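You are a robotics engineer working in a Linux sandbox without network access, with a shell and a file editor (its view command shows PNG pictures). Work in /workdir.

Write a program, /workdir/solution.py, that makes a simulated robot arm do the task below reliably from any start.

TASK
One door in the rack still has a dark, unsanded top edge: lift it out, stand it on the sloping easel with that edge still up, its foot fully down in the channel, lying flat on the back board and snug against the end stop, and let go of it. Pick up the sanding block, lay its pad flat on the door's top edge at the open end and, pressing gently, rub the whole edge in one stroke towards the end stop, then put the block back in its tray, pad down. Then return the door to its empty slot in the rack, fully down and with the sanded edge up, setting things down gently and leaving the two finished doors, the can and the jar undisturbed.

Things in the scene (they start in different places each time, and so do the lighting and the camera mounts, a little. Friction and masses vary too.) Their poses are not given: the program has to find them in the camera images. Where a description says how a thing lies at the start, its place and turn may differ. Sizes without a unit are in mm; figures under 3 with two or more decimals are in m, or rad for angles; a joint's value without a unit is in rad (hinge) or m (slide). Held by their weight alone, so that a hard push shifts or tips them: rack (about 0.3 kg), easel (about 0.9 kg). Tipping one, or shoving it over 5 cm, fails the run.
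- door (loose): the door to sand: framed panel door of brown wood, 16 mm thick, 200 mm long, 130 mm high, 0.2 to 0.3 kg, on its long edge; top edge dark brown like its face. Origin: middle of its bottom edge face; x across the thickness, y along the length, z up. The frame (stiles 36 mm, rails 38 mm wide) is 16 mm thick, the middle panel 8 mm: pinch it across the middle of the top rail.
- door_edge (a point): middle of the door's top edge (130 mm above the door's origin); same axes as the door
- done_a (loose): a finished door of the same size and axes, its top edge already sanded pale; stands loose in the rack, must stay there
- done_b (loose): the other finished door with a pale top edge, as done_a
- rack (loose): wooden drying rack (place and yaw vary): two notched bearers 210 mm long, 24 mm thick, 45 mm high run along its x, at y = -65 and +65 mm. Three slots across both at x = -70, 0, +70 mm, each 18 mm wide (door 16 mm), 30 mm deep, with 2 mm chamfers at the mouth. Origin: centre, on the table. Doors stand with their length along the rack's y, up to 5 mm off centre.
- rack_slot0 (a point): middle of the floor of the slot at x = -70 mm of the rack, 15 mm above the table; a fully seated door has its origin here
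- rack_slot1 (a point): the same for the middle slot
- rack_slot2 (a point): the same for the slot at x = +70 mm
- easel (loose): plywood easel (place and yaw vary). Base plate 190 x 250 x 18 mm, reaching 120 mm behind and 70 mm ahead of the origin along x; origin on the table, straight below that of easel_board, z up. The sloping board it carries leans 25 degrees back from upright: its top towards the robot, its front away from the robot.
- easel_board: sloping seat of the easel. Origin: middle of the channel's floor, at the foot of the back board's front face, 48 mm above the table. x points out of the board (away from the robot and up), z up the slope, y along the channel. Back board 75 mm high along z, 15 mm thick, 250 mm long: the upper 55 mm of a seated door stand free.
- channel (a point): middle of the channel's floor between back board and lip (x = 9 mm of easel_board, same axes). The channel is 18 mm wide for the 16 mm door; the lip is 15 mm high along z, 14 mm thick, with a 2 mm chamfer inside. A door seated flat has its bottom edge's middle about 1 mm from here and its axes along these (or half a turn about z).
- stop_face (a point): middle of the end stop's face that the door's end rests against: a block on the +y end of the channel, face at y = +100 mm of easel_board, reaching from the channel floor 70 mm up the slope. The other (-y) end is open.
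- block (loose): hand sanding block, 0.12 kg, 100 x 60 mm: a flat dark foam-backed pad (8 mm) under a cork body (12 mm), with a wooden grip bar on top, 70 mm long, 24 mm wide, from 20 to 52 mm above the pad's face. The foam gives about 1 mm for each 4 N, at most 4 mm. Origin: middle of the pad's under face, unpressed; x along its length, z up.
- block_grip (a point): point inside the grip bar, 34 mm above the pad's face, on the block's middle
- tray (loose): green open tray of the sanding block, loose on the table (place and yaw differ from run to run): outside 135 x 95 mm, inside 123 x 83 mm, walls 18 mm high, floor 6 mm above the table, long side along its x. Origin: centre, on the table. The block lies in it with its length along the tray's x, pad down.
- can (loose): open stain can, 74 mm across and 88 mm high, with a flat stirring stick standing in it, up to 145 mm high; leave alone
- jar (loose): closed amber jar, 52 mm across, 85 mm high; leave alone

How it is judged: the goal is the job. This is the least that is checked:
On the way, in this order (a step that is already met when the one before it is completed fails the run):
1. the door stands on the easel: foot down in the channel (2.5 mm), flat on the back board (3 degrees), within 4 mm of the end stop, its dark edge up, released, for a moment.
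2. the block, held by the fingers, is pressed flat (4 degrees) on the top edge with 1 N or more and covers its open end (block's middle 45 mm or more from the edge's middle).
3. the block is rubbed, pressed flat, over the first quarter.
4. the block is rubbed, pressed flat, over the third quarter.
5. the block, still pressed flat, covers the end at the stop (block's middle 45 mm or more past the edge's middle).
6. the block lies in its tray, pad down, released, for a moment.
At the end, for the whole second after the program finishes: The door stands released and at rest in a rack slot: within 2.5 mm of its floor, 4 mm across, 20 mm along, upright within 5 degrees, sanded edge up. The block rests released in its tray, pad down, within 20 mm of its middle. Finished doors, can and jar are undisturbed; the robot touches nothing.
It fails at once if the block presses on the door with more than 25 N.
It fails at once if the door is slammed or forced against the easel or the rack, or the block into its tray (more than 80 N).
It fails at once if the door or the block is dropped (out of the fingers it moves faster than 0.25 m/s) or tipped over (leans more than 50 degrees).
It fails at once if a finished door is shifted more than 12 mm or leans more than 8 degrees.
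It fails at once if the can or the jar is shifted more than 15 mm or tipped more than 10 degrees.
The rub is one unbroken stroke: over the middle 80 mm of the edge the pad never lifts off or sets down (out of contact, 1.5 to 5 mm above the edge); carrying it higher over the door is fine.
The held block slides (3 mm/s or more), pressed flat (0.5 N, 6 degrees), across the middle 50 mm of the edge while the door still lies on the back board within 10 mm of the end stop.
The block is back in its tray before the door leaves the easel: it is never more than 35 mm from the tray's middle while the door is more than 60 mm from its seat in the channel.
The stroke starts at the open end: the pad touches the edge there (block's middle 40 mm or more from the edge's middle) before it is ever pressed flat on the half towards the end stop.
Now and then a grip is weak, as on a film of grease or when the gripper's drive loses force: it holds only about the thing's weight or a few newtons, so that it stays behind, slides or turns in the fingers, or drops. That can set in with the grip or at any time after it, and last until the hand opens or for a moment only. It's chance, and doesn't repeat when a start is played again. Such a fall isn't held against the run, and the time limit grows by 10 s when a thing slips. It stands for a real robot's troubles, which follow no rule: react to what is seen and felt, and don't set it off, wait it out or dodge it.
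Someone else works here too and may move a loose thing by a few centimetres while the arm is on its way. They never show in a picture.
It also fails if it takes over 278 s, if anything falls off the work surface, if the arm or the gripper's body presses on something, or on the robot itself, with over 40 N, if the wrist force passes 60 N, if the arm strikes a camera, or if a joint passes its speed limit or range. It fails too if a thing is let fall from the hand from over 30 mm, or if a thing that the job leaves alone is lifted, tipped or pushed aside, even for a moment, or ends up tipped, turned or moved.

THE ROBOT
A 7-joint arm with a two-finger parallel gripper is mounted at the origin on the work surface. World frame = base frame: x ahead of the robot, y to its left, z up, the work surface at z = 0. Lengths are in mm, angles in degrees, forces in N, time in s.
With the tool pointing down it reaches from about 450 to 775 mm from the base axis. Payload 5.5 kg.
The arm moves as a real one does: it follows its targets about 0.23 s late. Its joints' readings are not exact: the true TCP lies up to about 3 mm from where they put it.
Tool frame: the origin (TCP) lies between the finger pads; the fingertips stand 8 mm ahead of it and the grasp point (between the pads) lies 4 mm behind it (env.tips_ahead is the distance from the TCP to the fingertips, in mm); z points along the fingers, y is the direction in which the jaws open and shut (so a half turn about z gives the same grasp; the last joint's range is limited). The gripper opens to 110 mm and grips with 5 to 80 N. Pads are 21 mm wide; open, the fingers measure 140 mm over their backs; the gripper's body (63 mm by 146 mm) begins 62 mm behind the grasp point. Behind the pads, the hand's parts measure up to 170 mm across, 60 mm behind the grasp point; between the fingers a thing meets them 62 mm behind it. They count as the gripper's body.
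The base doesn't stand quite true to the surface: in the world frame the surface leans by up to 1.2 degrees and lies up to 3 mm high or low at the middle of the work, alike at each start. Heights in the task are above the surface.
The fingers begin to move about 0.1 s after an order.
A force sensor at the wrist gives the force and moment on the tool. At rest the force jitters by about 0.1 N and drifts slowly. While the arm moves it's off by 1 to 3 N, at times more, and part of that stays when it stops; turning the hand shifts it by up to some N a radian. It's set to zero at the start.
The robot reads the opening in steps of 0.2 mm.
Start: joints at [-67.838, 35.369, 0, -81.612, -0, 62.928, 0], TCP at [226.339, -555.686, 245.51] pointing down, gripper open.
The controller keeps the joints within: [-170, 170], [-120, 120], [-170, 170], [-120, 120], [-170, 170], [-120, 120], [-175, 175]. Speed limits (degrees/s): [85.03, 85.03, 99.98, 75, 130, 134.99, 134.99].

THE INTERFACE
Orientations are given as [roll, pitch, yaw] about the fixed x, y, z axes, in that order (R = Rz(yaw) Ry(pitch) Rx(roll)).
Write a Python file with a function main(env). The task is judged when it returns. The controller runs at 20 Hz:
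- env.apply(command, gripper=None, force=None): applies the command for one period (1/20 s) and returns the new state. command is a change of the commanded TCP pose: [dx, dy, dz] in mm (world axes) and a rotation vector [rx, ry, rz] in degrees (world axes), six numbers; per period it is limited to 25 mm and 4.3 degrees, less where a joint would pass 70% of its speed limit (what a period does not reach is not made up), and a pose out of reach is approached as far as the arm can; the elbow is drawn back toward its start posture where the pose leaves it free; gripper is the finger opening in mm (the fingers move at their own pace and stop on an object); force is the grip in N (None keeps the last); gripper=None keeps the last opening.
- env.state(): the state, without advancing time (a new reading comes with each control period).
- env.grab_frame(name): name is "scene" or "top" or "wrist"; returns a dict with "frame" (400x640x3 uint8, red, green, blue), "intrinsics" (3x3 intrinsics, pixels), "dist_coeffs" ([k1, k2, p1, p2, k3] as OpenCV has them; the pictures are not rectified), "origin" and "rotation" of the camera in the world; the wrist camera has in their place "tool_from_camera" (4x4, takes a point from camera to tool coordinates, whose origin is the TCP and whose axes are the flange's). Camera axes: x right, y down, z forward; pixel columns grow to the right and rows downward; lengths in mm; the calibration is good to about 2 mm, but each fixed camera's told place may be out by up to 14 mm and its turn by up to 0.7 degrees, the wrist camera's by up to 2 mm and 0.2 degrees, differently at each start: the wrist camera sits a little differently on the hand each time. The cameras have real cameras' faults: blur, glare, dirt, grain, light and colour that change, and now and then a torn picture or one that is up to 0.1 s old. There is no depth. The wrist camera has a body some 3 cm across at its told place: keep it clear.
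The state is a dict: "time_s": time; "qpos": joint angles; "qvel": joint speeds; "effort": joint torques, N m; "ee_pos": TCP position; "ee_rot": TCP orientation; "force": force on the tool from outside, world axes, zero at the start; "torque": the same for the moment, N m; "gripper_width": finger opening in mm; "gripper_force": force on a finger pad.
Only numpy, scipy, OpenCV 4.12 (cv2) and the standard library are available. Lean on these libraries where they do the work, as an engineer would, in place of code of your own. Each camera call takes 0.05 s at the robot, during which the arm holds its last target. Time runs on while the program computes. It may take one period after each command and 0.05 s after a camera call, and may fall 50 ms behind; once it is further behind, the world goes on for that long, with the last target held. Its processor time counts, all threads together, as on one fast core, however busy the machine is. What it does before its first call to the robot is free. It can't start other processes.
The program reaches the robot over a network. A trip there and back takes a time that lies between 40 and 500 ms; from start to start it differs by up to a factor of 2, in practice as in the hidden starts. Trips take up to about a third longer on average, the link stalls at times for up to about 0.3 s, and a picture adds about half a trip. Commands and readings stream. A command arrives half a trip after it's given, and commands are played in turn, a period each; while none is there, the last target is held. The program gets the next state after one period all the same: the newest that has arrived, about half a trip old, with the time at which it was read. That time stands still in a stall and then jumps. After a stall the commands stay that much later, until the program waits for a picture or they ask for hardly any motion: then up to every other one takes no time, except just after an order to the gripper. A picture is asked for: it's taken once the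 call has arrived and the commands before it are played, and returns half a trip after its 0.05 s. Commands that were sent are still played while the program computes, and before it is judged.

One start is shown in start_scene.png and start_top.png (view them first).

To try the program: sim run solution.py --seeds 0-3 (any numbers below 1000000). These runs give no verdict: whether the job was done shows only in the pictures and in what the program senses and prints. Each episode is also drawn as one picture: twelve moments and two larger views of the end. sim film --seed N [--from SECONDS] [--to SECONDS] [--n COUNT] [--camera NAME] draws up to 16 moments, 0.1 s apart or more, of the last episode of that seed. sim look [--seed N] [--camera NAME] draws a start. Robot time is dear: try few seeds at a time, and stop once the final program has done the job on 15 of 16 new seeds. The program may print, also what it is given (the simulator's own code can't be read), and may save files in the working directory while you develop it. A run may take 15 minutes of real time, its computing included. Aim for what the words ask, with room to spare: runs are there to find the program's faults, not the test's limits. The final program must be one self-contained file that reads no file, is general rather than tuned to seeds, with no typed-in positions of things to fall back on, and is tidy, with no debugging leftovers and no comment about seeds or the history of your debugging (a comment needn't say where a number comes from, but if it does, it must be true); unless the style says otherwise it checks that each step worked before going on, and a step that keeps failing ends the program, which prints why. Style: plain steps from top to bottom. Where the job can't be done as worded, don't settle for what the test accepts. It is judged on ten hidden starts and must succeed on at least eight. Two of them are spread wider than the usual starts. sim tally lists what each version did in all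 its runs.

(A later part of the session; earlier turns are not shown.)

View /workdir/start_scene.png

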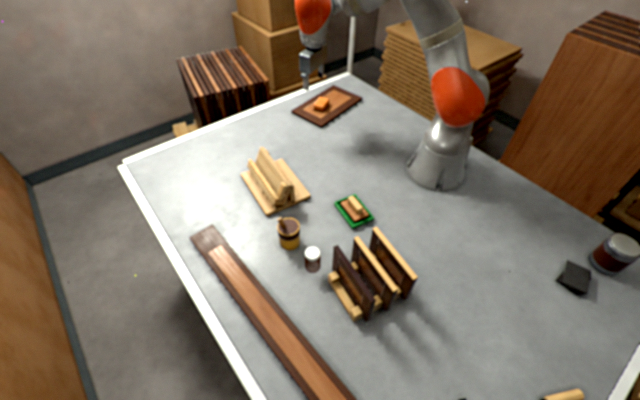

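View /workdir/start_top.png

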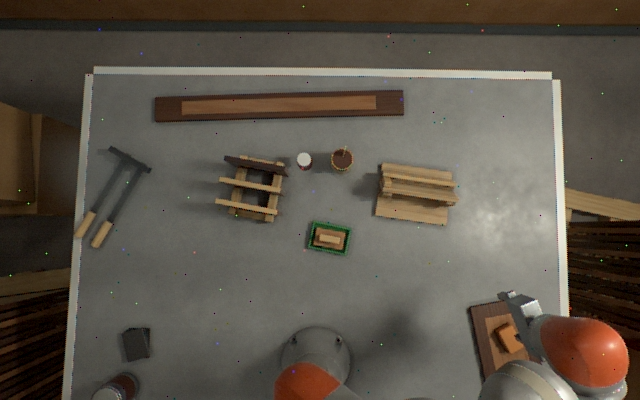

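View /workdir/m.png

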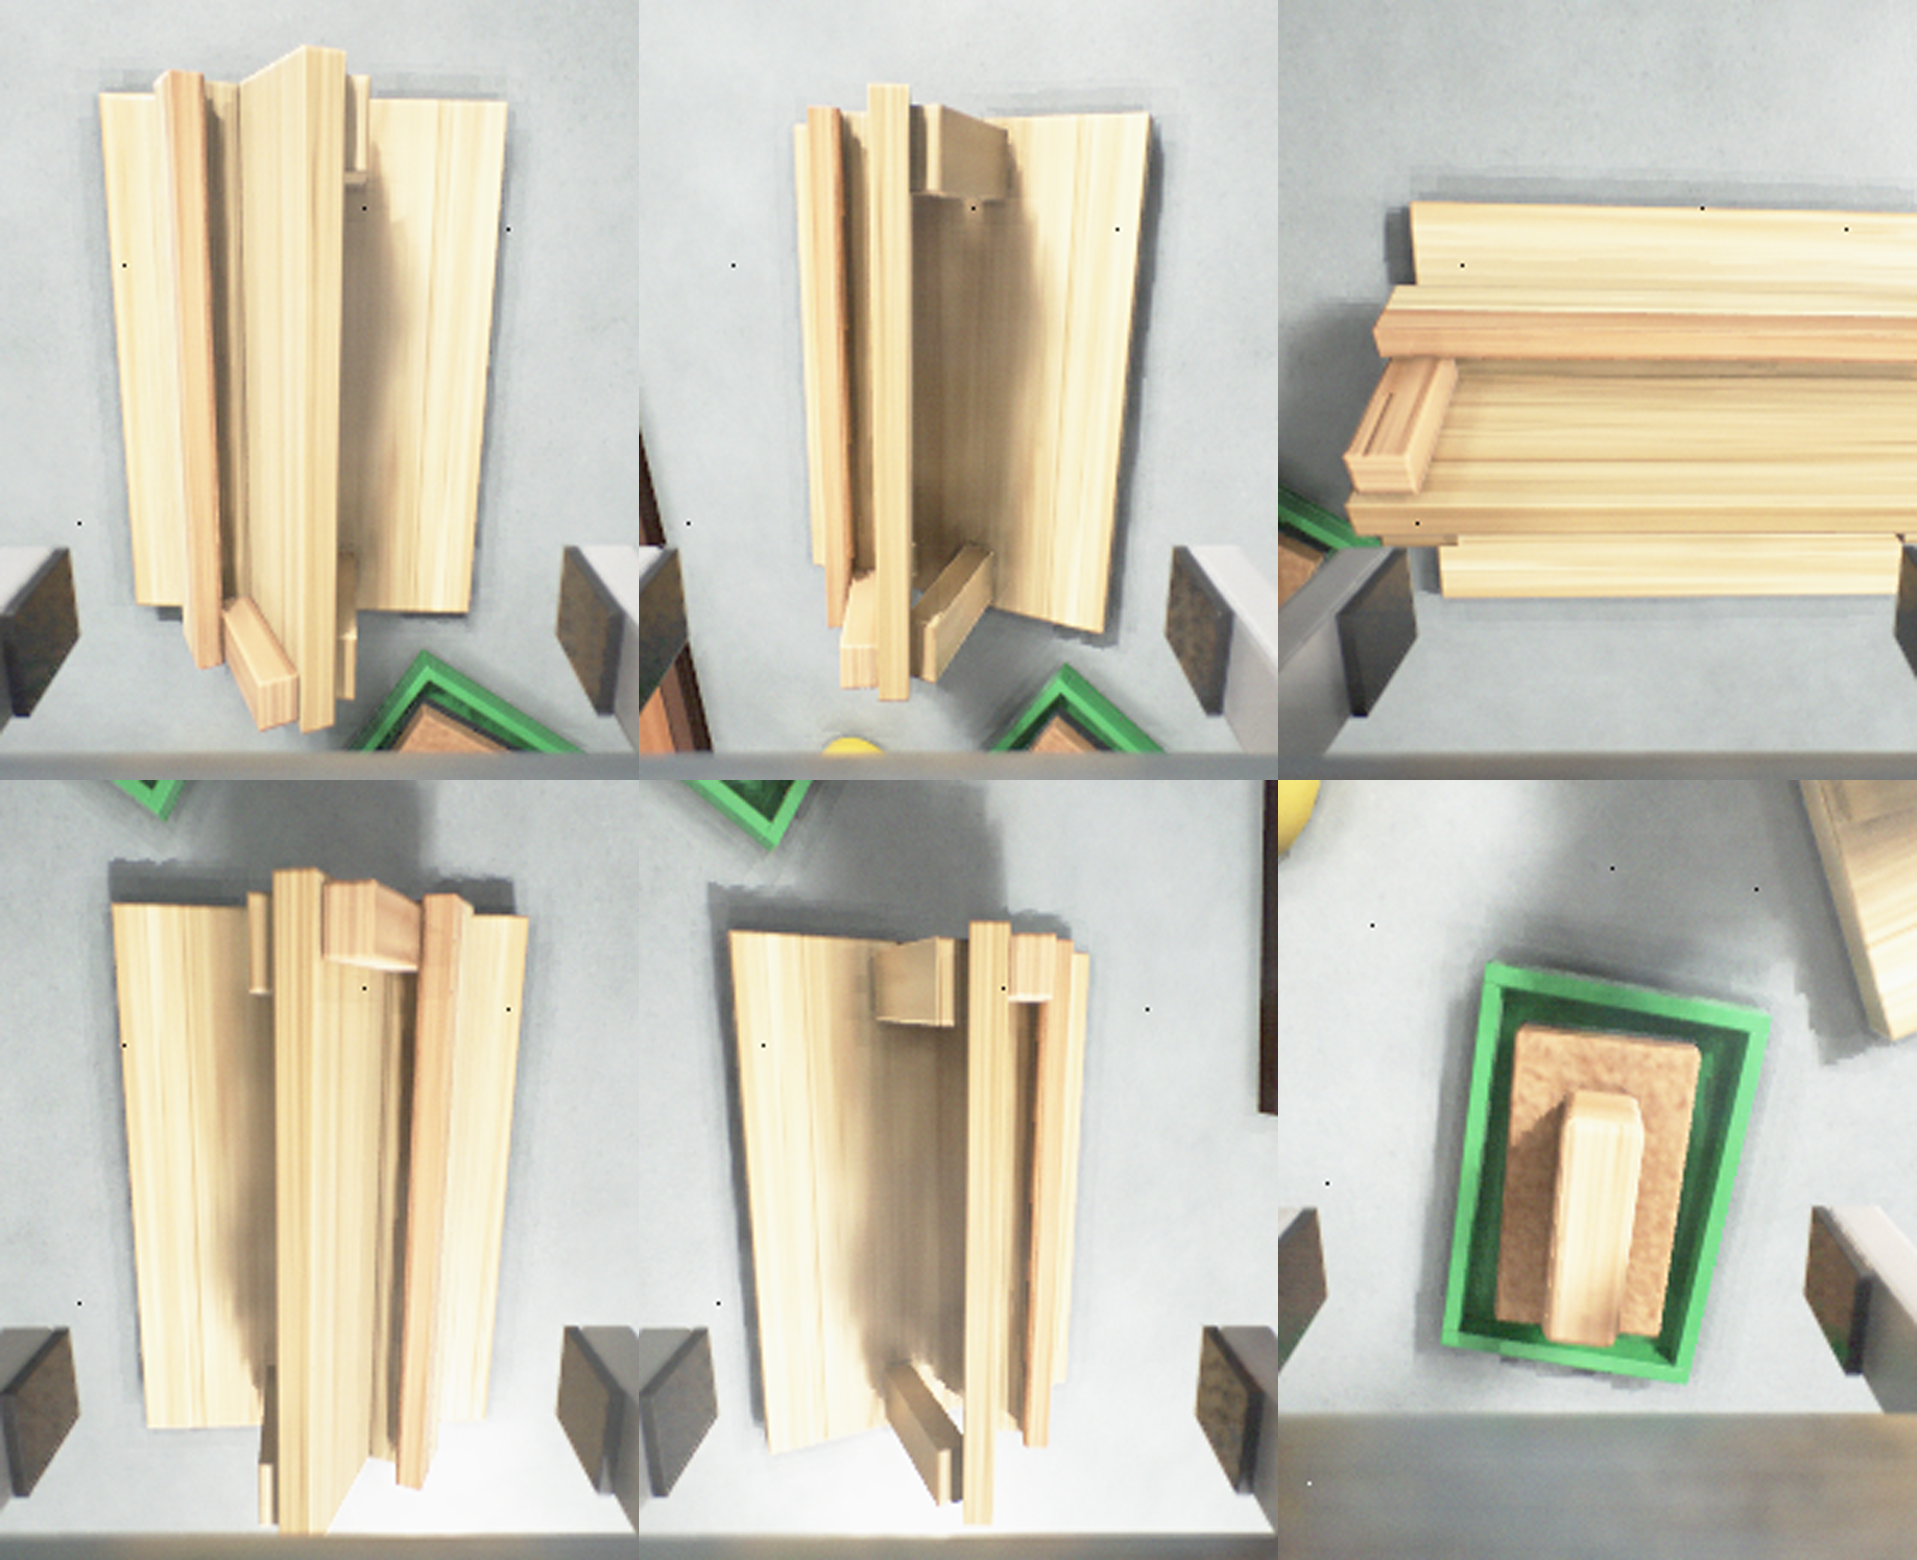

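```bash
cd /workdir; cat > vis.py <<'E'
import itertools

import cv2
import numpy as np
from scipy.spatial.transform import Rotation

cv2.setNumThreads(1)


# ---------------------------------------------------------------- poses

def pose(x=0.0, y=0.0, z=0.0, roll=0.0, pitch=0.0, yaw=0.0):
    T = np.eye(4)
    T[:3, :3] = Rotation.from_euler("xyz", [roll, pitch, yaw], degrees=True).as_matrix()
    T[:3, 3] = x, y, z
    return T


def numbers(T):
    """The six numbers that pose() takes."""
    return np.r_[T[:3, 3], Rotation.from_matrix(T[:3, :3]).as_euler("xyz", degrees=True)]


def carry(T, points):
    return points @ T[:3, :3].T + T[:3, 3]


inv = np.linalg.inv


# ---------------------------------------------------------------- shapes

class Box:
    """A box given by its x, y and z ranges; `edges` says which of its edges are looked for."""

    def __init__(self, x, y, z, frame=np.eye(4), edges="top"):
        limits = np.array([x, y, z], float)
        self.frame = frame @ pose(*limits.mean(1))
        self.half = np.ptp(limits, axis=1) / 2
        self.edges = edges

    def edge_points(self, spacing):
        """Rows of a point on an edge and the edge's direction."""
        rows = []
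        for axis in range(3):
            others = [a for a in range(3) if a != axis]
            count = max(3, int(2 * self.half[axis] / spacing))
            for signs in itertools.product((-1, 1), repeat=2):
                on_top = axis != 2 and signs[1] == 1
                if self.edges == "all" or (self.edges == "top" and on_top):
                    p = np.zeros((count, 3))
                    p[:, axis] = np.linspace(-1, 1, count + 2)[1:-1] * self.half[axis]
                    p[:, others] = self.half[others] * signs
                    rows.append(np.c_[carry(self.frame, p), np.tile(self.frame[:3, axis], (count, 1))])
        return np.vstack(rows) if rows else np.zeros((0, 6))

    def hides(self, owner_pose, eye, points):
        """Which points lie behind the box, seen from the eye."""
        to_box = inv(owner_pose @ self.frame)
        start = carry(to_box, eye)
        ray = carry(to_box, points) - start + 1e-9
        half = self.half - 0.2
        a, b = (-half - start) / ray, (half - start) / ray
        enter, leave = np.minimum(a, b).max(1), np.maximum(a, b).min(1)
        return (enter < leave) & (enter < 1) & (leave > 0)


BOARD = pose(z=48, pitch=-25)
SLOTS = (-70, 0, 70)
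DOOR = [Box((-8, 8), (-100, 100), (0, 130), edges="all")]
RACK = [Box(x, (y - 12, y + 12), (0, 45))
        for y in (-65, 65) for x in ((-105, -80), (-60, -10), (10, 60), (80, 105))]
EASEL = [Box((-120, 70), (-125, 125), (0, 18)),
         Box((-15, 0), (-125, 125), (-15, 75), BOARD),
         Box((18.5, 32), (-125, 125), (-15, 15), BOARD),
         Box((0, 18), (100, 120), (0, 70), BOARD)]
TRAY = [Box((-67.5, 67.5), (-47.5, 47.5), (0, 18)), Box((-61.5, 61.5), (-41.5, 41.5), (17.9, 18))]
BLOCK = [Box((-50, 50), (-30, 30), (0, 20)), Box((-35, 35), (-12, 12), (20, 52))]


def hand_shape(opening):
    w = opening / 2
    return [Box((-33, 33), (-75, 75), (-125, -64), edges=None),
            Box((-14, 14), (w - 1, w + 18), (-66, 10), edges=None),
            Box((-14, 14), (-w - 18, -w + 1), (-66, 10), edges=None)]


class Thing:
    """A rigid shape at pose `rest @ pose(offset)` in its parent: another thing, "tool" or "world".

    `spread` is how far each of the offset's six numbers is expected to lie from zero.
    """

    def __init__(self, name, boxes, parent, rest, spread, spacing=6):
        self.name, self.boxes = name, boxes
        self.samples = np.vstack([np.zeros((0, 6))] + [b.edge_points(spacing) for b in boxes])
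        self.put(parent, rest, spread)

    def put(self, parent, rest, spread):
        self.parent, self.rest, self.spread = parent, rest, np.array(spread, float)
        self.offset = np.zeros(6)

    def local(self):
        return self.rest @ pose(*self.offset)

    def world(self, tool=None):
        if self.parent == "world":
            return self.local()
        return (tool if self.parent == "tool" else self.parent.world(tool)) @ self.local()

    def rides_on(self, other):
        return self is other or (isinstance(self.parent, Thing) and self.parent.rides_on(other))


# ---------------------------------------------------------------- pictures

class View:
    """One picture and the camera that took it."""

    def __init__(self, shot, camera, tool, opening):
        self.K, self.dist = np.array(shot["intrinsics"]), np.array(shot["dist_coeffs"])
        self.camera, self.tool, self.hand = camera, tool, hand_shape(opening)
        rgb = np.ascontiguousarray(shot["frame"])
        if self.dist.any():
            rgb = cv2.undistort(rgb, self.K, self.dist)
        median = cv2.medianBlur(rgb, 3)
        speck = cv2.absdiff(rgb, median).max(2) > 50
        rgb = np.where(speck[..., None], median, rgb)
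        self.rgb = rgb
        lab = cv2.cvtColor(rgb.astype(np.float32) / 255, cv2.COLOR_RGB2Lab)
        self.lab = cv2.GaussianBlur(lab * np.float32([1, 2, 2]), (0, 0), 0.7)

    def eye(self):
        return self.camera.world(self.tool)

    def project(self, points):
        p = carry(inv(self.eye()), points)
        return p[..., :2] / np.maximum(p[..., 2:], 1) * self.K[[0, 1], [0, 1]] + self.K[:2, 2]

    def outline(self, thing, scene):
        """The thing's edge points that this view can see: its own points, pixels, pixel normals."""
        T = thing.world(self.tool)
        points = carry(T, thing.samples[:, :3])
        pixels = self.project(points)
        along = self.project(points + thing.samples[:, 3:] @ T[:3, :3].T) - pixels
        length = np.linalg.norm(along, axis=1)
        seen = (pixels > 6).all(1) & (pixels < (633, 393)).all(1) & (length > 0.3 * np.median(length))
        eye = self.eye()[:3, 3]
        for boxes, owner in [(t.boxes, t.world(self.tool)) for t in scene] + [(self.hand, self.tool)]:
            for box in boxes:
                seen[seen] = ~box.hides(owner, eye, points[seen])
        normals = along[seen, ::-1] * (1, -1) / length[seen, None]
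        return thing.samples[seen, :3], pixels[seen], normals

    def edges_near(self, pixels, normals, reach):
        """Distance along each normal to the clearest edge within reach, and its contrast."""
        steps = np.arange(-reach - 1, reach + 1.1, 0.5)
        along = normals[:, ::-1] * (1, -1)
        profile = 0
        for side in (-1.5, 0, 1.5):
            at = ((pixels + side * along)[:, None] + steps[:, None] * normals[:, None]).astype(np.float32)
            profile = profile + cv2.remap(self.lab, at, None, cv2.INTER_LINEAR) / 3
        slope = np.linalg.norm(profile[:, 2:] - profile[:, :-2], axis=2)
        left, mid, right = slope[:, :-2], slope[:, 1:-1], slope[:, 2:]
        steps = steps[2:-2]
        merit = np.sqrt(mid) * (mid >= left) * (mid > right) * np.exp(-(steps / reach) ** 2)
        best = np.arange(len(pixels)), merit.argmax(1)
        left, mid, right = left[best], mid[best], right[best]
        shift = steps[best[1]] + np.clip(0.25 * (right - left) / (2 * mid - left - right + 1e-6), -0.25, 0.25)
        return shift, mid * (merit[best] > 0)

    def edge_maps(self, blur):
        """For each of 12 directions, how much each pixel looks like an edge across that direction."""
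        gx, gy = (cv2.Sobel(self.lab, cv2.CV_32F, d, 1 - d, scale=1 / 8) for d in (1, 0))
        xx, xy, yy = (gx * gx).sum(2), (gx * gy).sum(2), (gy * gy).sum(2)
        size = np.sqrt(xx + yy) + 1e-3
        maps = []
        for angle in np.arange(12) * np.pi / 12:
            aligned = ((xx - yy) * np.cos(2 * angle) + 2 * xy * np.sin(2 * angle)) / size ** 2
            edge = np.maximum(aligned, 0) ** 2 * size ** 2 / (size ** 2 + 16)
            maps.append(cv2.GaussianBlur(edge.astype(np.float32), (0, 0), blur))
        return np.array(maps)


def search(view, thing, scene, shifts, turns, blur, tries=1):
    """Slide and turn the thing on its parent; return the offsets at which its edges match best."""
    maps = view.edge_maps(blur)
    start = thing.offset.copy()
    to_camera = inv(view.eye())
    base = thing.world(view.tool) @ inv(pose(*start))
    moves = shifts @ (to_camera @ base)[:3, :2].T
    riders = [t for t in scene if t.rides_on(thing)]
    found = []
    for turn in turns:
        thing.offset = start + (0, 0, 0, 0, 0, turn)
        parts = [(t, *view.outline(t, scene)) for t in riders]
        points = np.vstack([carry(to_camera @ t.world(view.tool), own) for t, own, _, _ in parts])
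        normals = np.vstack([n for _, _, _, n in parts])
        keep = slice(None, None, max(1, len(points) // 150))
        bins = np.round(np.arctan2(normals[keep, 1], normals[keep, 0]) * 12 / np.pi).astype(int) % 12
        p = points[keep].astype(np.float32) + moves[:, None].astype(np.float32)
        u = np.clip(p[..., 0] / p[..., 2] * view.K[0, 0] + view.K[0, 2] + 0.5, 0, 639).astype(int)
        v = np.clip(p[..., 1] / p[..., 2] * view.K[1, 1] + view.K[1, 2] + 0.5, 0, 399).astype(int)
        score = maps[bins, v, u].sum(1) / max(len(bins), 1)
        found.append((score.max(), thing.offset + np.r_[shifts[score.argmax()], 0, 0, 0, 0]))
    thing.offset = start
    return sorted(found, key=lambda f: -f[0])[:tries]


def grid(half, step):
    ticks = np.arange(-half, half + step / 2, step)
    return np.array(list(itertools.product(ticks, ticks)), float)


def fit(views, free, scene, reaches=(5, 3, 2, 2)):
    """Adjust the free things' offsets until the scene's edges lie on those in the views.

    Returns, for each thing fitted, the share of its visible edge points that found their edge.
    """
    cameras_free = any(v.camera in free for v in views)
    looked_for = [t for t in scene if len(t.samples) and (cameras_free or any(t.rides_on(f) for f in free))]
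    unknowns = [(t, i) for t in free for i in range(6) if t.spread[i] > 0]
    prior = np.array([t.spread[i] for t, i in unknowns]) ** -2.0
    for reach in reaches:
        matches = []
        for view, thing in itertools.product(views, looked_for):
            own, pixels, normals = view.outline(thing, scene)
            if len(own):
                shift, contrast = view.edges_near(pixels, normals, reach)
                matches.append((view, thing, own, normals, (pixels * normals).sum(1) + shift, contrast))
        if not matches:
            return {t: 0.0 for t in looked_for}

        def miss(match):
            view, thing, own, normals, seen, _ = match
            return (view.project(carry(thing.world(view.tool), own)) * normals).sum(1) - seen

        misses = [miss(m) for m in matches]
        columns = []
        for thing, i in unknowns:
            thing.offset[i] += 0.01
            columns.append(np.concatenate([
                (miss(m) - r) / 0.01 if m[1].rides_on(thing) or m[0].camera is thing else 0 * r
                for m, r in zip(matches, misses)]))
            thing.offset[i] -= 0.01
        J, r = np.array(columns).T, np.concatenate(misses)
        contrast = np.concatenate([m[5] for m in matches])
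        now = np.array([t.offset[i] for t, i in unknowns])
        step = np.zeros(len(now))
        for _ in range(6):
            w = contrast ** 2 / (contrast ** 2 + 25) / (1 + ((r + J @ step) / (0.3 * reach)) ** 2)
            step = -np.linalg.solve(J.T * w @ J + np.diag(prior), J.T * w @ r + prior * now)
        for (thing, i), d in zip(unknowns, step):
            thing.offset[i] += d
    hits = {t: [] for t in looked_for}
    for m in matches:
        hits[m[1]].extend((np.abs(miss(m)) < 1) & (m[5] > 2))
    return {t: np.sum(h) / max(len(h), 20) for t, h in hits.items()}
E
cat > dbg.py <<'E'
from vis import *
import pickle,time
np.set_printoptions(precision=2,suppress=True,linewidth=150)
def overlay(v,scene,z=3,crop=None,things=None):
    im=cv2.resize(v.rgb[...,::-1],None,fx=z,fy=z,interpolation=cv2.INTER_CUBIC)
    for t in things or scene:
        if not len(t.samples): continue
        own,px,n=v.outline(t,scene)
        if not len(px): continue
        s,c=v.edges_near(px,n,2)
        for p,ss,cc in zip(px,s,c):
            cv2.circle(im,tuple(np.round((p+.5)*z-.5).astype(int)),1,(255,0,0) if abs(ss)<1 and cc>2 else (0,0,255),-1)
    if crop: x,y,w,h=crop; im=im[y*z:(y+h)*z,x*z:(x+w)*z]
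    return im
def tile(I,n):
    I=list(I)
    while len(I)%n: I.append(I[0]*0)
    return np.vstack([np.hstack(I[i:i+n]) for i in range(0,len(I),n)])
E
cat > t1.py <<'E'
from dbg import *
o=pickle.load(open('d/p1.pkl','rb'))
cam=Thing('cam',[],'tool',np.array(o[0][0]['tool_from_camera']),[1.5]*3+[.15]*3)
V=[View(f,cam,pose(*s['ee_pos'],*s['ee_rot']),s['gripper_width']) for f,s in o]
table=Thing('table',[],'world',pose(550),[0,0,3,1,1,0])
F=[50,50,0,0,0,20]
easel=Thing('easel',EASEL,table,pose(640-550,-310,0,0,0,-6),F)
rack=Thing('rack',RACK,table,pose(493-550,265,0,0,0,-10),F)
tray=Thing('tray',TRAY,table,pose(537-550,-63,0,0,0,-35),F)
doors=[Thing('door',DOOR,rack,pose(x,0,15),[.7,4,0,0,.3,.4]) for x in SLOTS]
block=Thing('block',BLOCK,tray,pose(z=6),[8,8,0,0,0,8],4)
scene=[easel,rack,tray,block]+doors
for t,v in [(easel,V[1]),(rack,V[9]),(tray,V[7])]:
    t0=time.time();r=search(v,t,scene,grid(48,3),np.arange(-10,11,2),1.5,3);print(r,time.time()-t0); t.offset=r[0][1]
    t0=time.time();print({k.name:x for k,x in fit([v],[k for k in scene if k.rides_on(t)],scene).items()},t.offset,time.time()-t0)
t0=time.time();print([(k.name,x) for k,x in fit(V,scene+[cam,table],scene,(5,4,3,2,2)).items()],time.time()-t0)
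for t in scene+[cam,table]: print(t.name,t.offset)
cv2.imwrite('m.png',tile([overlay(V[i],scene,3,(x,y,213,260)) for i,x,y in [(1,210,60),(2,220,60),(3,190,60),(4,210,60),(5,210,60),(7,220,100)]],3))
cv2.imwrite('m2.png',tile([overlay(V[i],scene,3,(190,60,280,260)) for i in [8,9,10,12]],2))
for i,v in enumerate(V):
    t=easel if i<6 else tray if i<8 else rack
    sv=t.offset.copy(); fit([v],[t],scene); print(i,t.offset-sv); t.offset=sv
E
python3 t1.py
```

View /workdir/m.png

View /workdir/m2.png

```text
[(np.float32(0.55990165), array([ 0.,  3.,  0.,  0.,  0., -2.])), (np.float32(0.54606587), array([-3.,  6.,  0.,  0.,  0.,  0.])), (np.float32(0.4540073), array([-3.,  0.,  0.,  0.,  0., -4.]))] 1.4143383502960205
{'easel': np.float64(0.9625468164794008)} [-1.62  4.75  0.    0.    0.   -1.07] 0.022327184677124023
[(np.float32(0.40734464), array([-3.,  6.,  0.,  0.,  0., -2.])), (np.float32(0.36537495), array([-3.,  6.,  0.,  0.,  0., -4.])), (np.float32(0.33616522), array([0., 6., 0., 0., 0., 0.]))] 0.3371739387512207
{'rack': np.float64(0.9782608695652174), 'door': np.float64(0.9504950495049505)} [-3.38  4.88  0.    0.    0.   -1.63] 0.07676887512207031
[(np.float32(0.5594582), array([-3.,  3.,  0.,  0.,  0., -4.])), (np.float32(0.54023665), array([ 0.,  6.,  0.,  0.,  0., -2.])), (np.float32(0.53160506), array([0., 6., 0., 0., 0., 0.]))] 0.2253403663635254
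{'tray': np.float64(1.0), 'block': np.float64(0.9230769230769231)} [-3.8   3.68  0.    0.    0.   -4.61] 0.033370256423950195
[('easel', np.float64(0.8962210941906373)), ('rack', np.float64(0.9882075471698113)), ('tray', np.float64(0.998468606431853)), ('block', np.float64(0.7306273062730627)), ('door', np.float64(0.9851190476190477)), ('door', np.float64(0.9315789473684211)), ('door', np.float64(0.9516129032258065))] 1.9193451404571533
easel [-1.27  3.67  0.    0.    0.   -0.53]
rack [-4.48  5.5   0.    0.    0.   -1.02]
tray [-2.78  4.95  0.    0.    0.   -4.18]
block [2.6  1.41 0.   0.   0.   3.25]
door [-0.39  4.29  0.    0.    0.05  0.08]
door [-0.28  0.46  0.    0.    0.2   0.01]
door [ 0.16 -4.87  0.    0.    0.19 -0.04]
cam [-3.53 -0.82 -1.29  0.12  0.53 -0.43]
table [ 0.    0.   -0.86 -0.2   0.63  0.  ]
0 [ 0.12 -2.73  0.    0.    0.    0.08]
1 [-0.06 -0.41  0.    0.    0.   -0.  ]
2 [-0.7  -1.6   0.    0.    0.    0.02]
3 [-0.05  0.18  0.    0.    0.   -0.07]
4 [0.1  0.6  0.   0.   0.   0.05]
5 [ 0.27 -0.51  0.    0.    0.   -0.03]
6 [0.04 0.34 0.   0.   0.   0.08]
7 [ 0.2  -0.2   0.    0.    0.    0.12]
8 [-0.22  0.12  0.    0.    0.   -0.04]
9 [-0.17  0.33  0.    0.    0.    0.03]
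10 [ 0.11  0.03  0.    0.    0.   -0.05]
11 [-0.04 -0.14  0.    0.    0.   -0.03]
12 [ 0.28 -0.2   0.    0.    0.    0.11]
```

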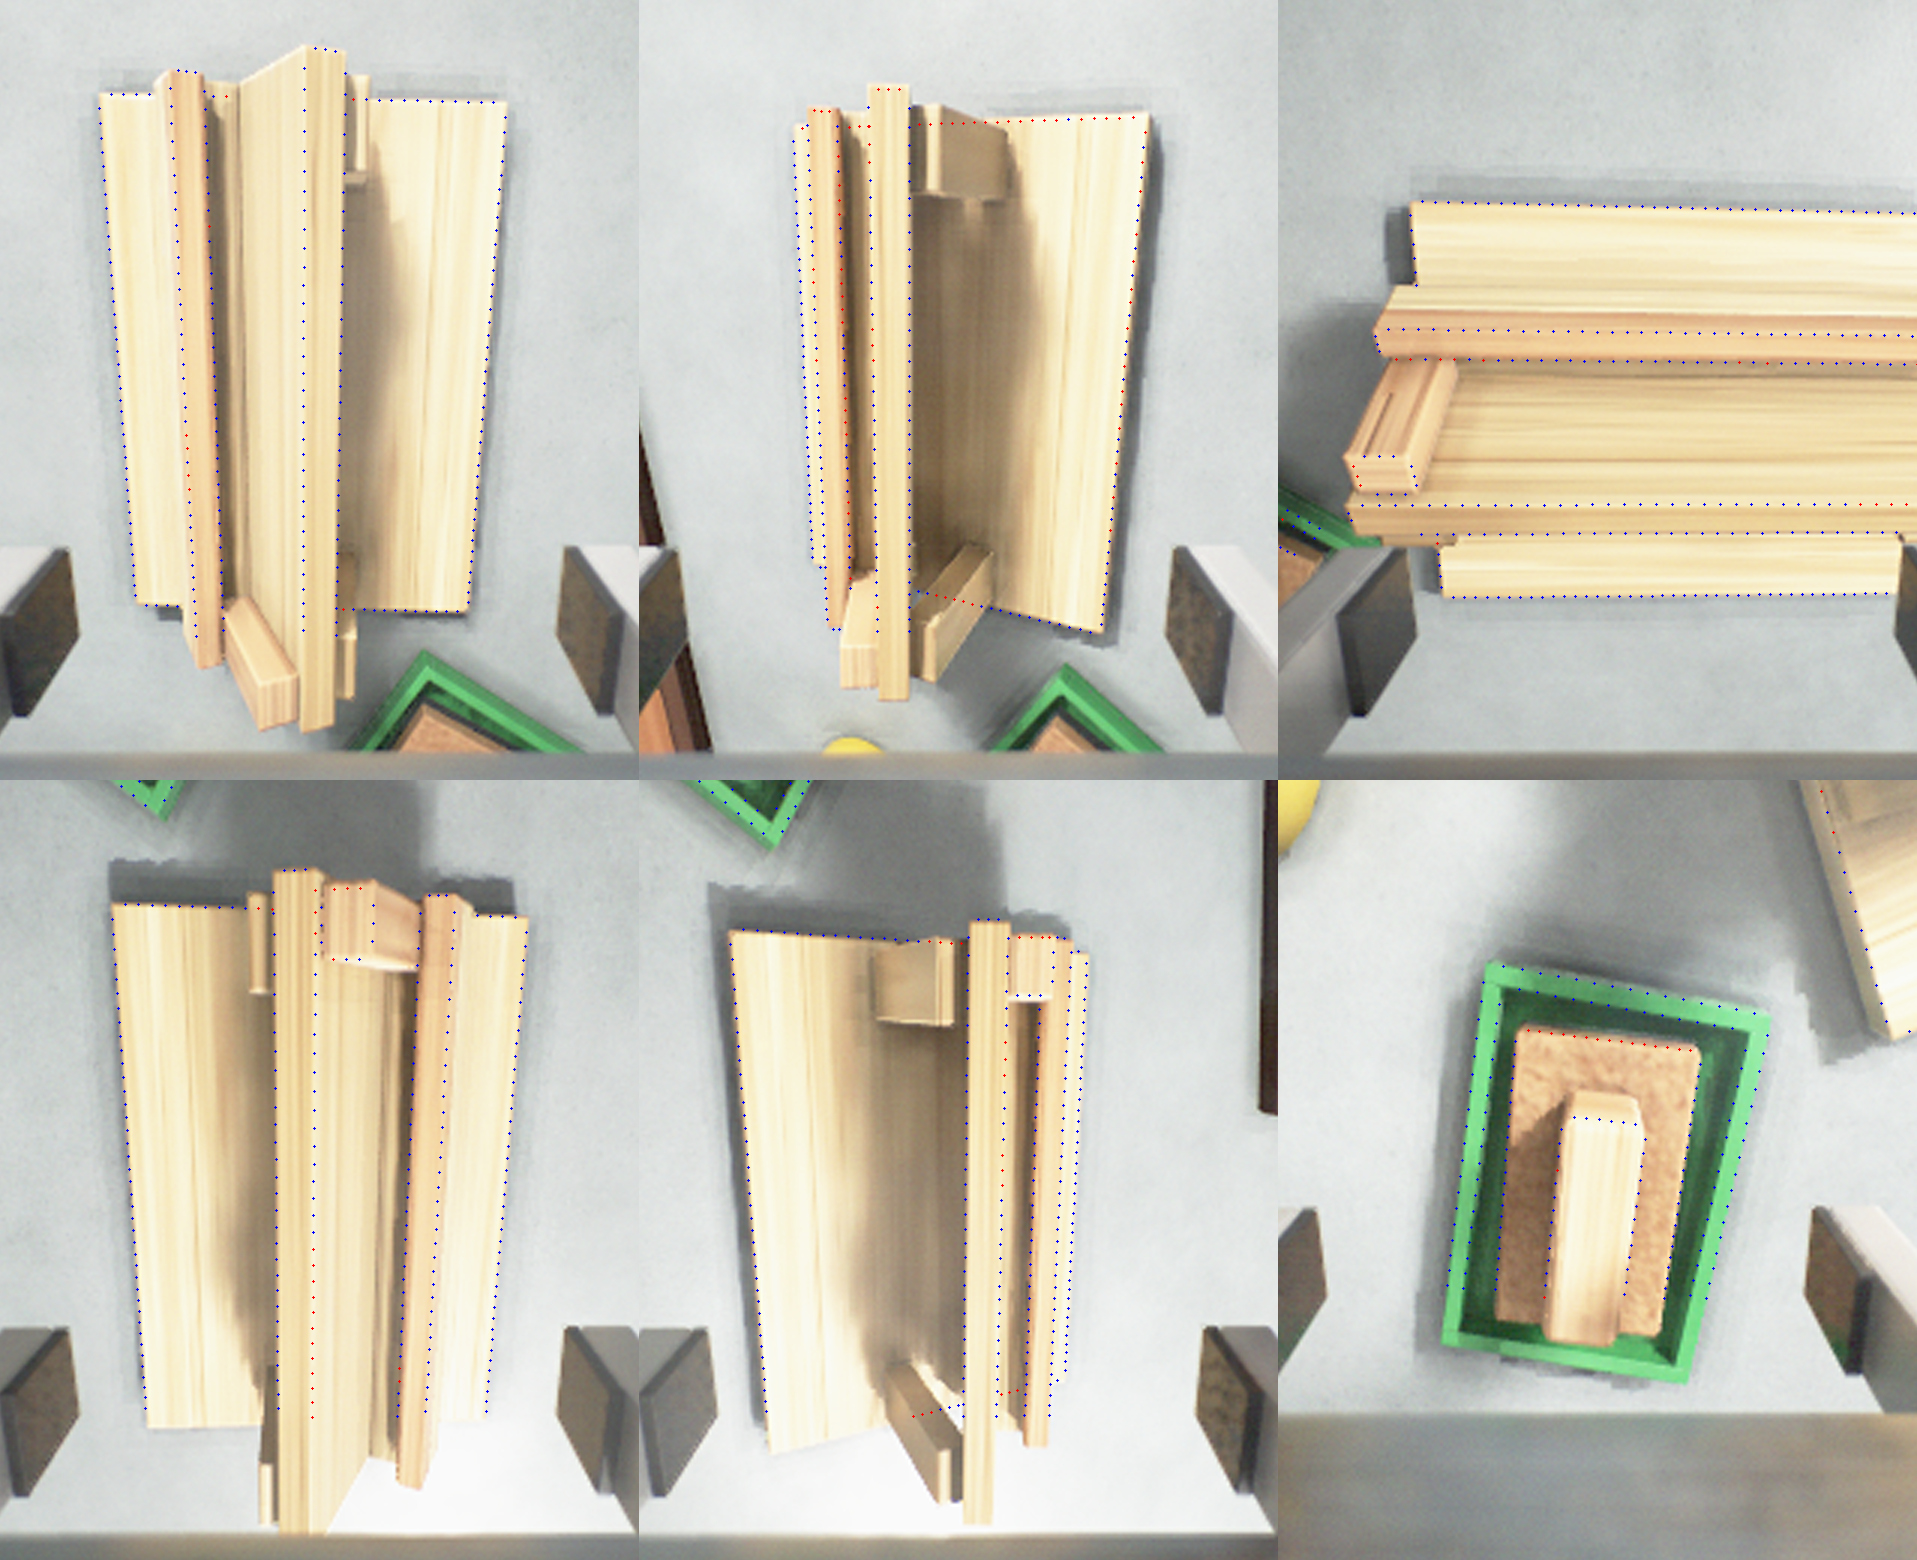

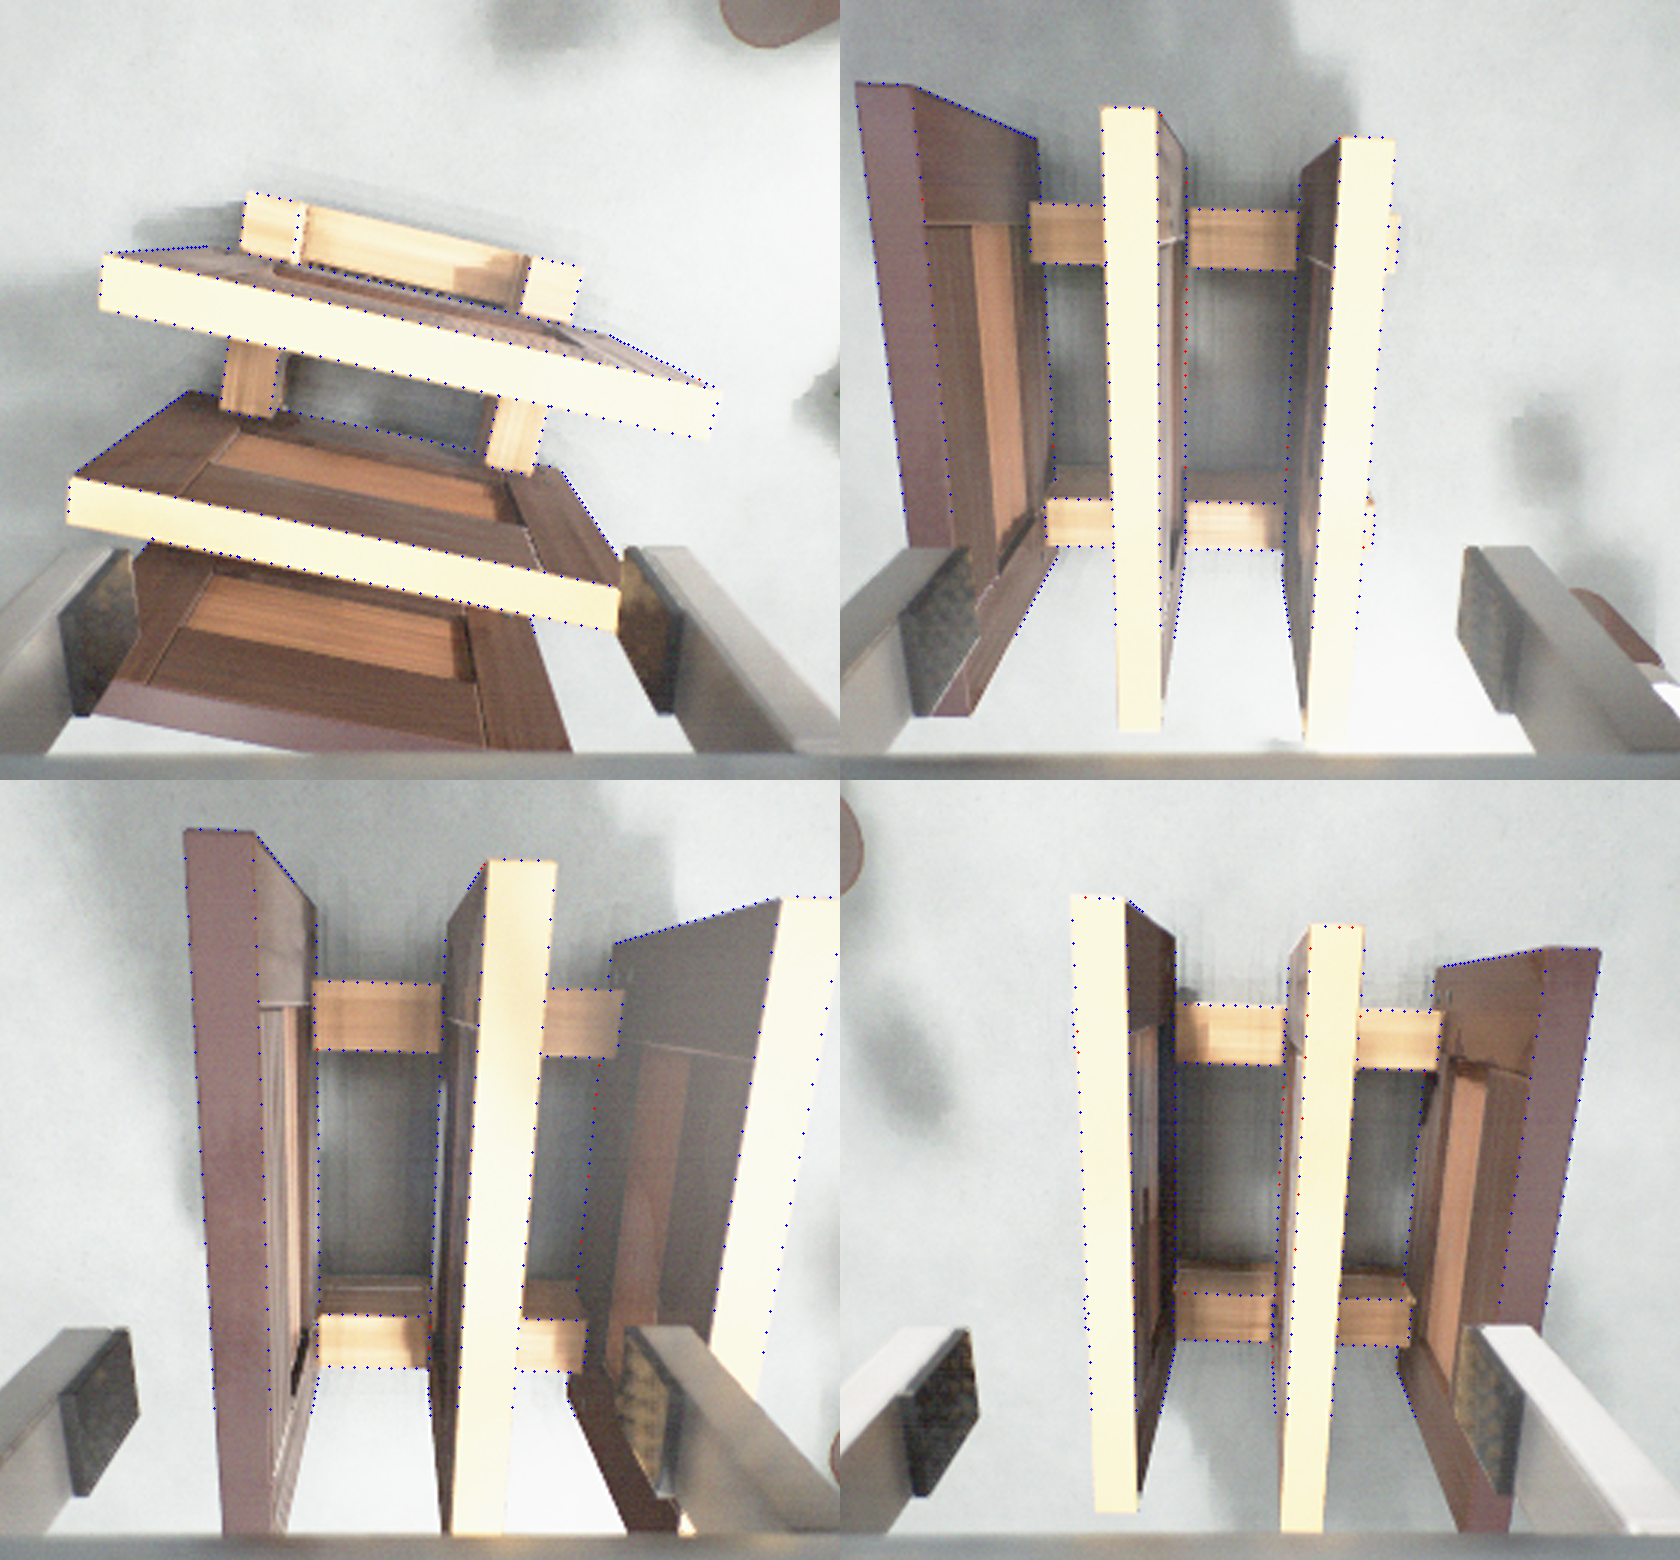

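```bash
cd /workdir; cat > t2.py <<'E'
exec(open('t1.py').read().split("cv2.imwrite")[0])
from scipy.optimize import least_squares
def FK(q):
    T=np.eye(4)
    for a,(z,ax) in zip(q,[(360,'z'),(0,'y'),(420,'z'),(0,'-y'),(400,'z'),(0,'y'),(0,'z')]):
        T=T@pose(z=z)@(pose(yaw=a) if ax=='z' else pose(pitch=a if ax=='y' else -a))
    return T@pose(z=275.5)
for f,s in o[:4]: print(numbers(inv(pose(*s['ee_pos'],*s['ee_rot']))@FK(s['qpos'])))
M=[]
for v,(f,s) in zip(V,o):
    for t in scene:
        own,px,n=v.outline(t,scene)
        if len(own):
            sh,c=v.edges_near(px,n,3);k=c>5
            M.append((v,s,t,own[k],n[k],((px*n).sum(1)+sh)[k]))
free=scene+[cam,table];U=[(t,i) for t in free for i in range(6) if t.spread[i]>0]
x0=np.array([t.offset[i] for t,i in U]);sp=np.array([t.spread[i] for t,i in U]); K=V[0].K
def res(x,si,sj):
    for (t,i),a in zip(U,x): t.offset[i]=a
    k=x[-12:-7]*si;dq=x[-7:]*sj;R=[];cache={}
    for v,s,t,own,n,seen in M:
        if id(v) not in cache: cache[id(v)]=inv(FK(s['qpos']+dq)@inv(FK(s['qpos']))@v.tool@cam.local())
        p=carry(cache[id(v)]@t.world(),own);p=p[:,:2]/p[:,2:];p=p*(1+k[4]*.01*(p**2).sum(1,keepdims=True))
        u=p*(K[[0,1],[0,1]]+k[:2])+K[:2,2]+k[2:4];R.append((u*n).sum(1)-seen)
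    return np.r_[np.concatenate(R),x[:-12]/sp*.3,x[-12:]*.3]
for si,sj in [(0,0),(2,0),(0,.2),(2,.2)]:
    r=least_squares(res,np.r_[x0,np.zeros(12)],args=(si,sj),loss='cauchy',f_scale=.4,max_nfev=15)
    print(si,sj,r.cost,np.median(abs(r.fun)),r.x[-12:-7]*si,r.x[-7:]*sj,cam.offset,table.offset,easel.offset,rack.offset)
E
python3 t2.py | tail -14
```

```text
block [2.6  1.41 0.   0.   0.   3.25]
door [-0.39  4.29  0.    0.    0.05  0.08]
door [-0.28  0.46  0.    0.    0.2   0.01]
door [ 0.16 -4.87  0.    0.    0.19 -0.04]
cam [-3.53 -0.82 -1.29  0.12  0.53 -0.43]
table [ 0.    0.   -0.86 -0.2   0.63  0.  ]
[-0.  0. -0.  0. -0.  0.]
[-0. -0. -0. -0. -0.  0.]
[-0.  0. -0.  0. -0.  0.]
[ 0. -0. -0.  0. -0.  0.]
0 0 277.42898579696066 0.31249740485500865 [0. 0. 0. 0. 0.] [0. 0. 0. 0. 0. 0. 0.] [-3.61 -0.79 -1.32  0.12  0.55 -0.43] [ 0.    0.   -0.82 -0.21  0.62  0.  ] [-1.24  3.68  0.    0.    0.   -0.52] [-4.46  5.48  0.    0.    0.   -1.03]
2 0 253.46905741244666 0.27043167078701913 [-1.21 -1.08  0.74 -1.37 -0.33] [0. 0. 0. 0. 0. 0. 0.] [-2.66 -1.99  1.34  0.23  0.55 -0.46] [ 0.    0.   -1.11 -0.25  0.59  0.  ] [-1.27  3.69  0.    0.    0.   -0.56] [-4.55  5.49  0.    0.    0.   -0.99]
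0 0.2 210.51884167299718 0.21492334227727383 [ 0.  0. -0.  0. -0.] [-0.   -0.05 -0.09 -0.14 -0.25  0.13 -0.26] [-1.69 -1.93  0.84 -0.02  0.14 -0.04] [ 0.    0.   -2.37 -0.24  0.93  0.  ] [-4.62  1.6   0.    0.    0.   -0.75] [-5.01  2.    0.    0.    0.   -1.15]
2 0.2 210.2033494411731 0.21547634210611477 [-0.07  0.02  0.15 -0.02  0.03] [-0.   -0.05 -0.06 -0.14 -0.24  0.13 -0.27] [-1.65 -1.92  0.82 -0.02  0.17 -0.04] [ 0.    0.   -2.35 -0.23  0.93  0.  ] [-4.57  2.    0.    0.    0.   -0.72] [-5.3   2.21  0.    0.    0.   -1.12]
```

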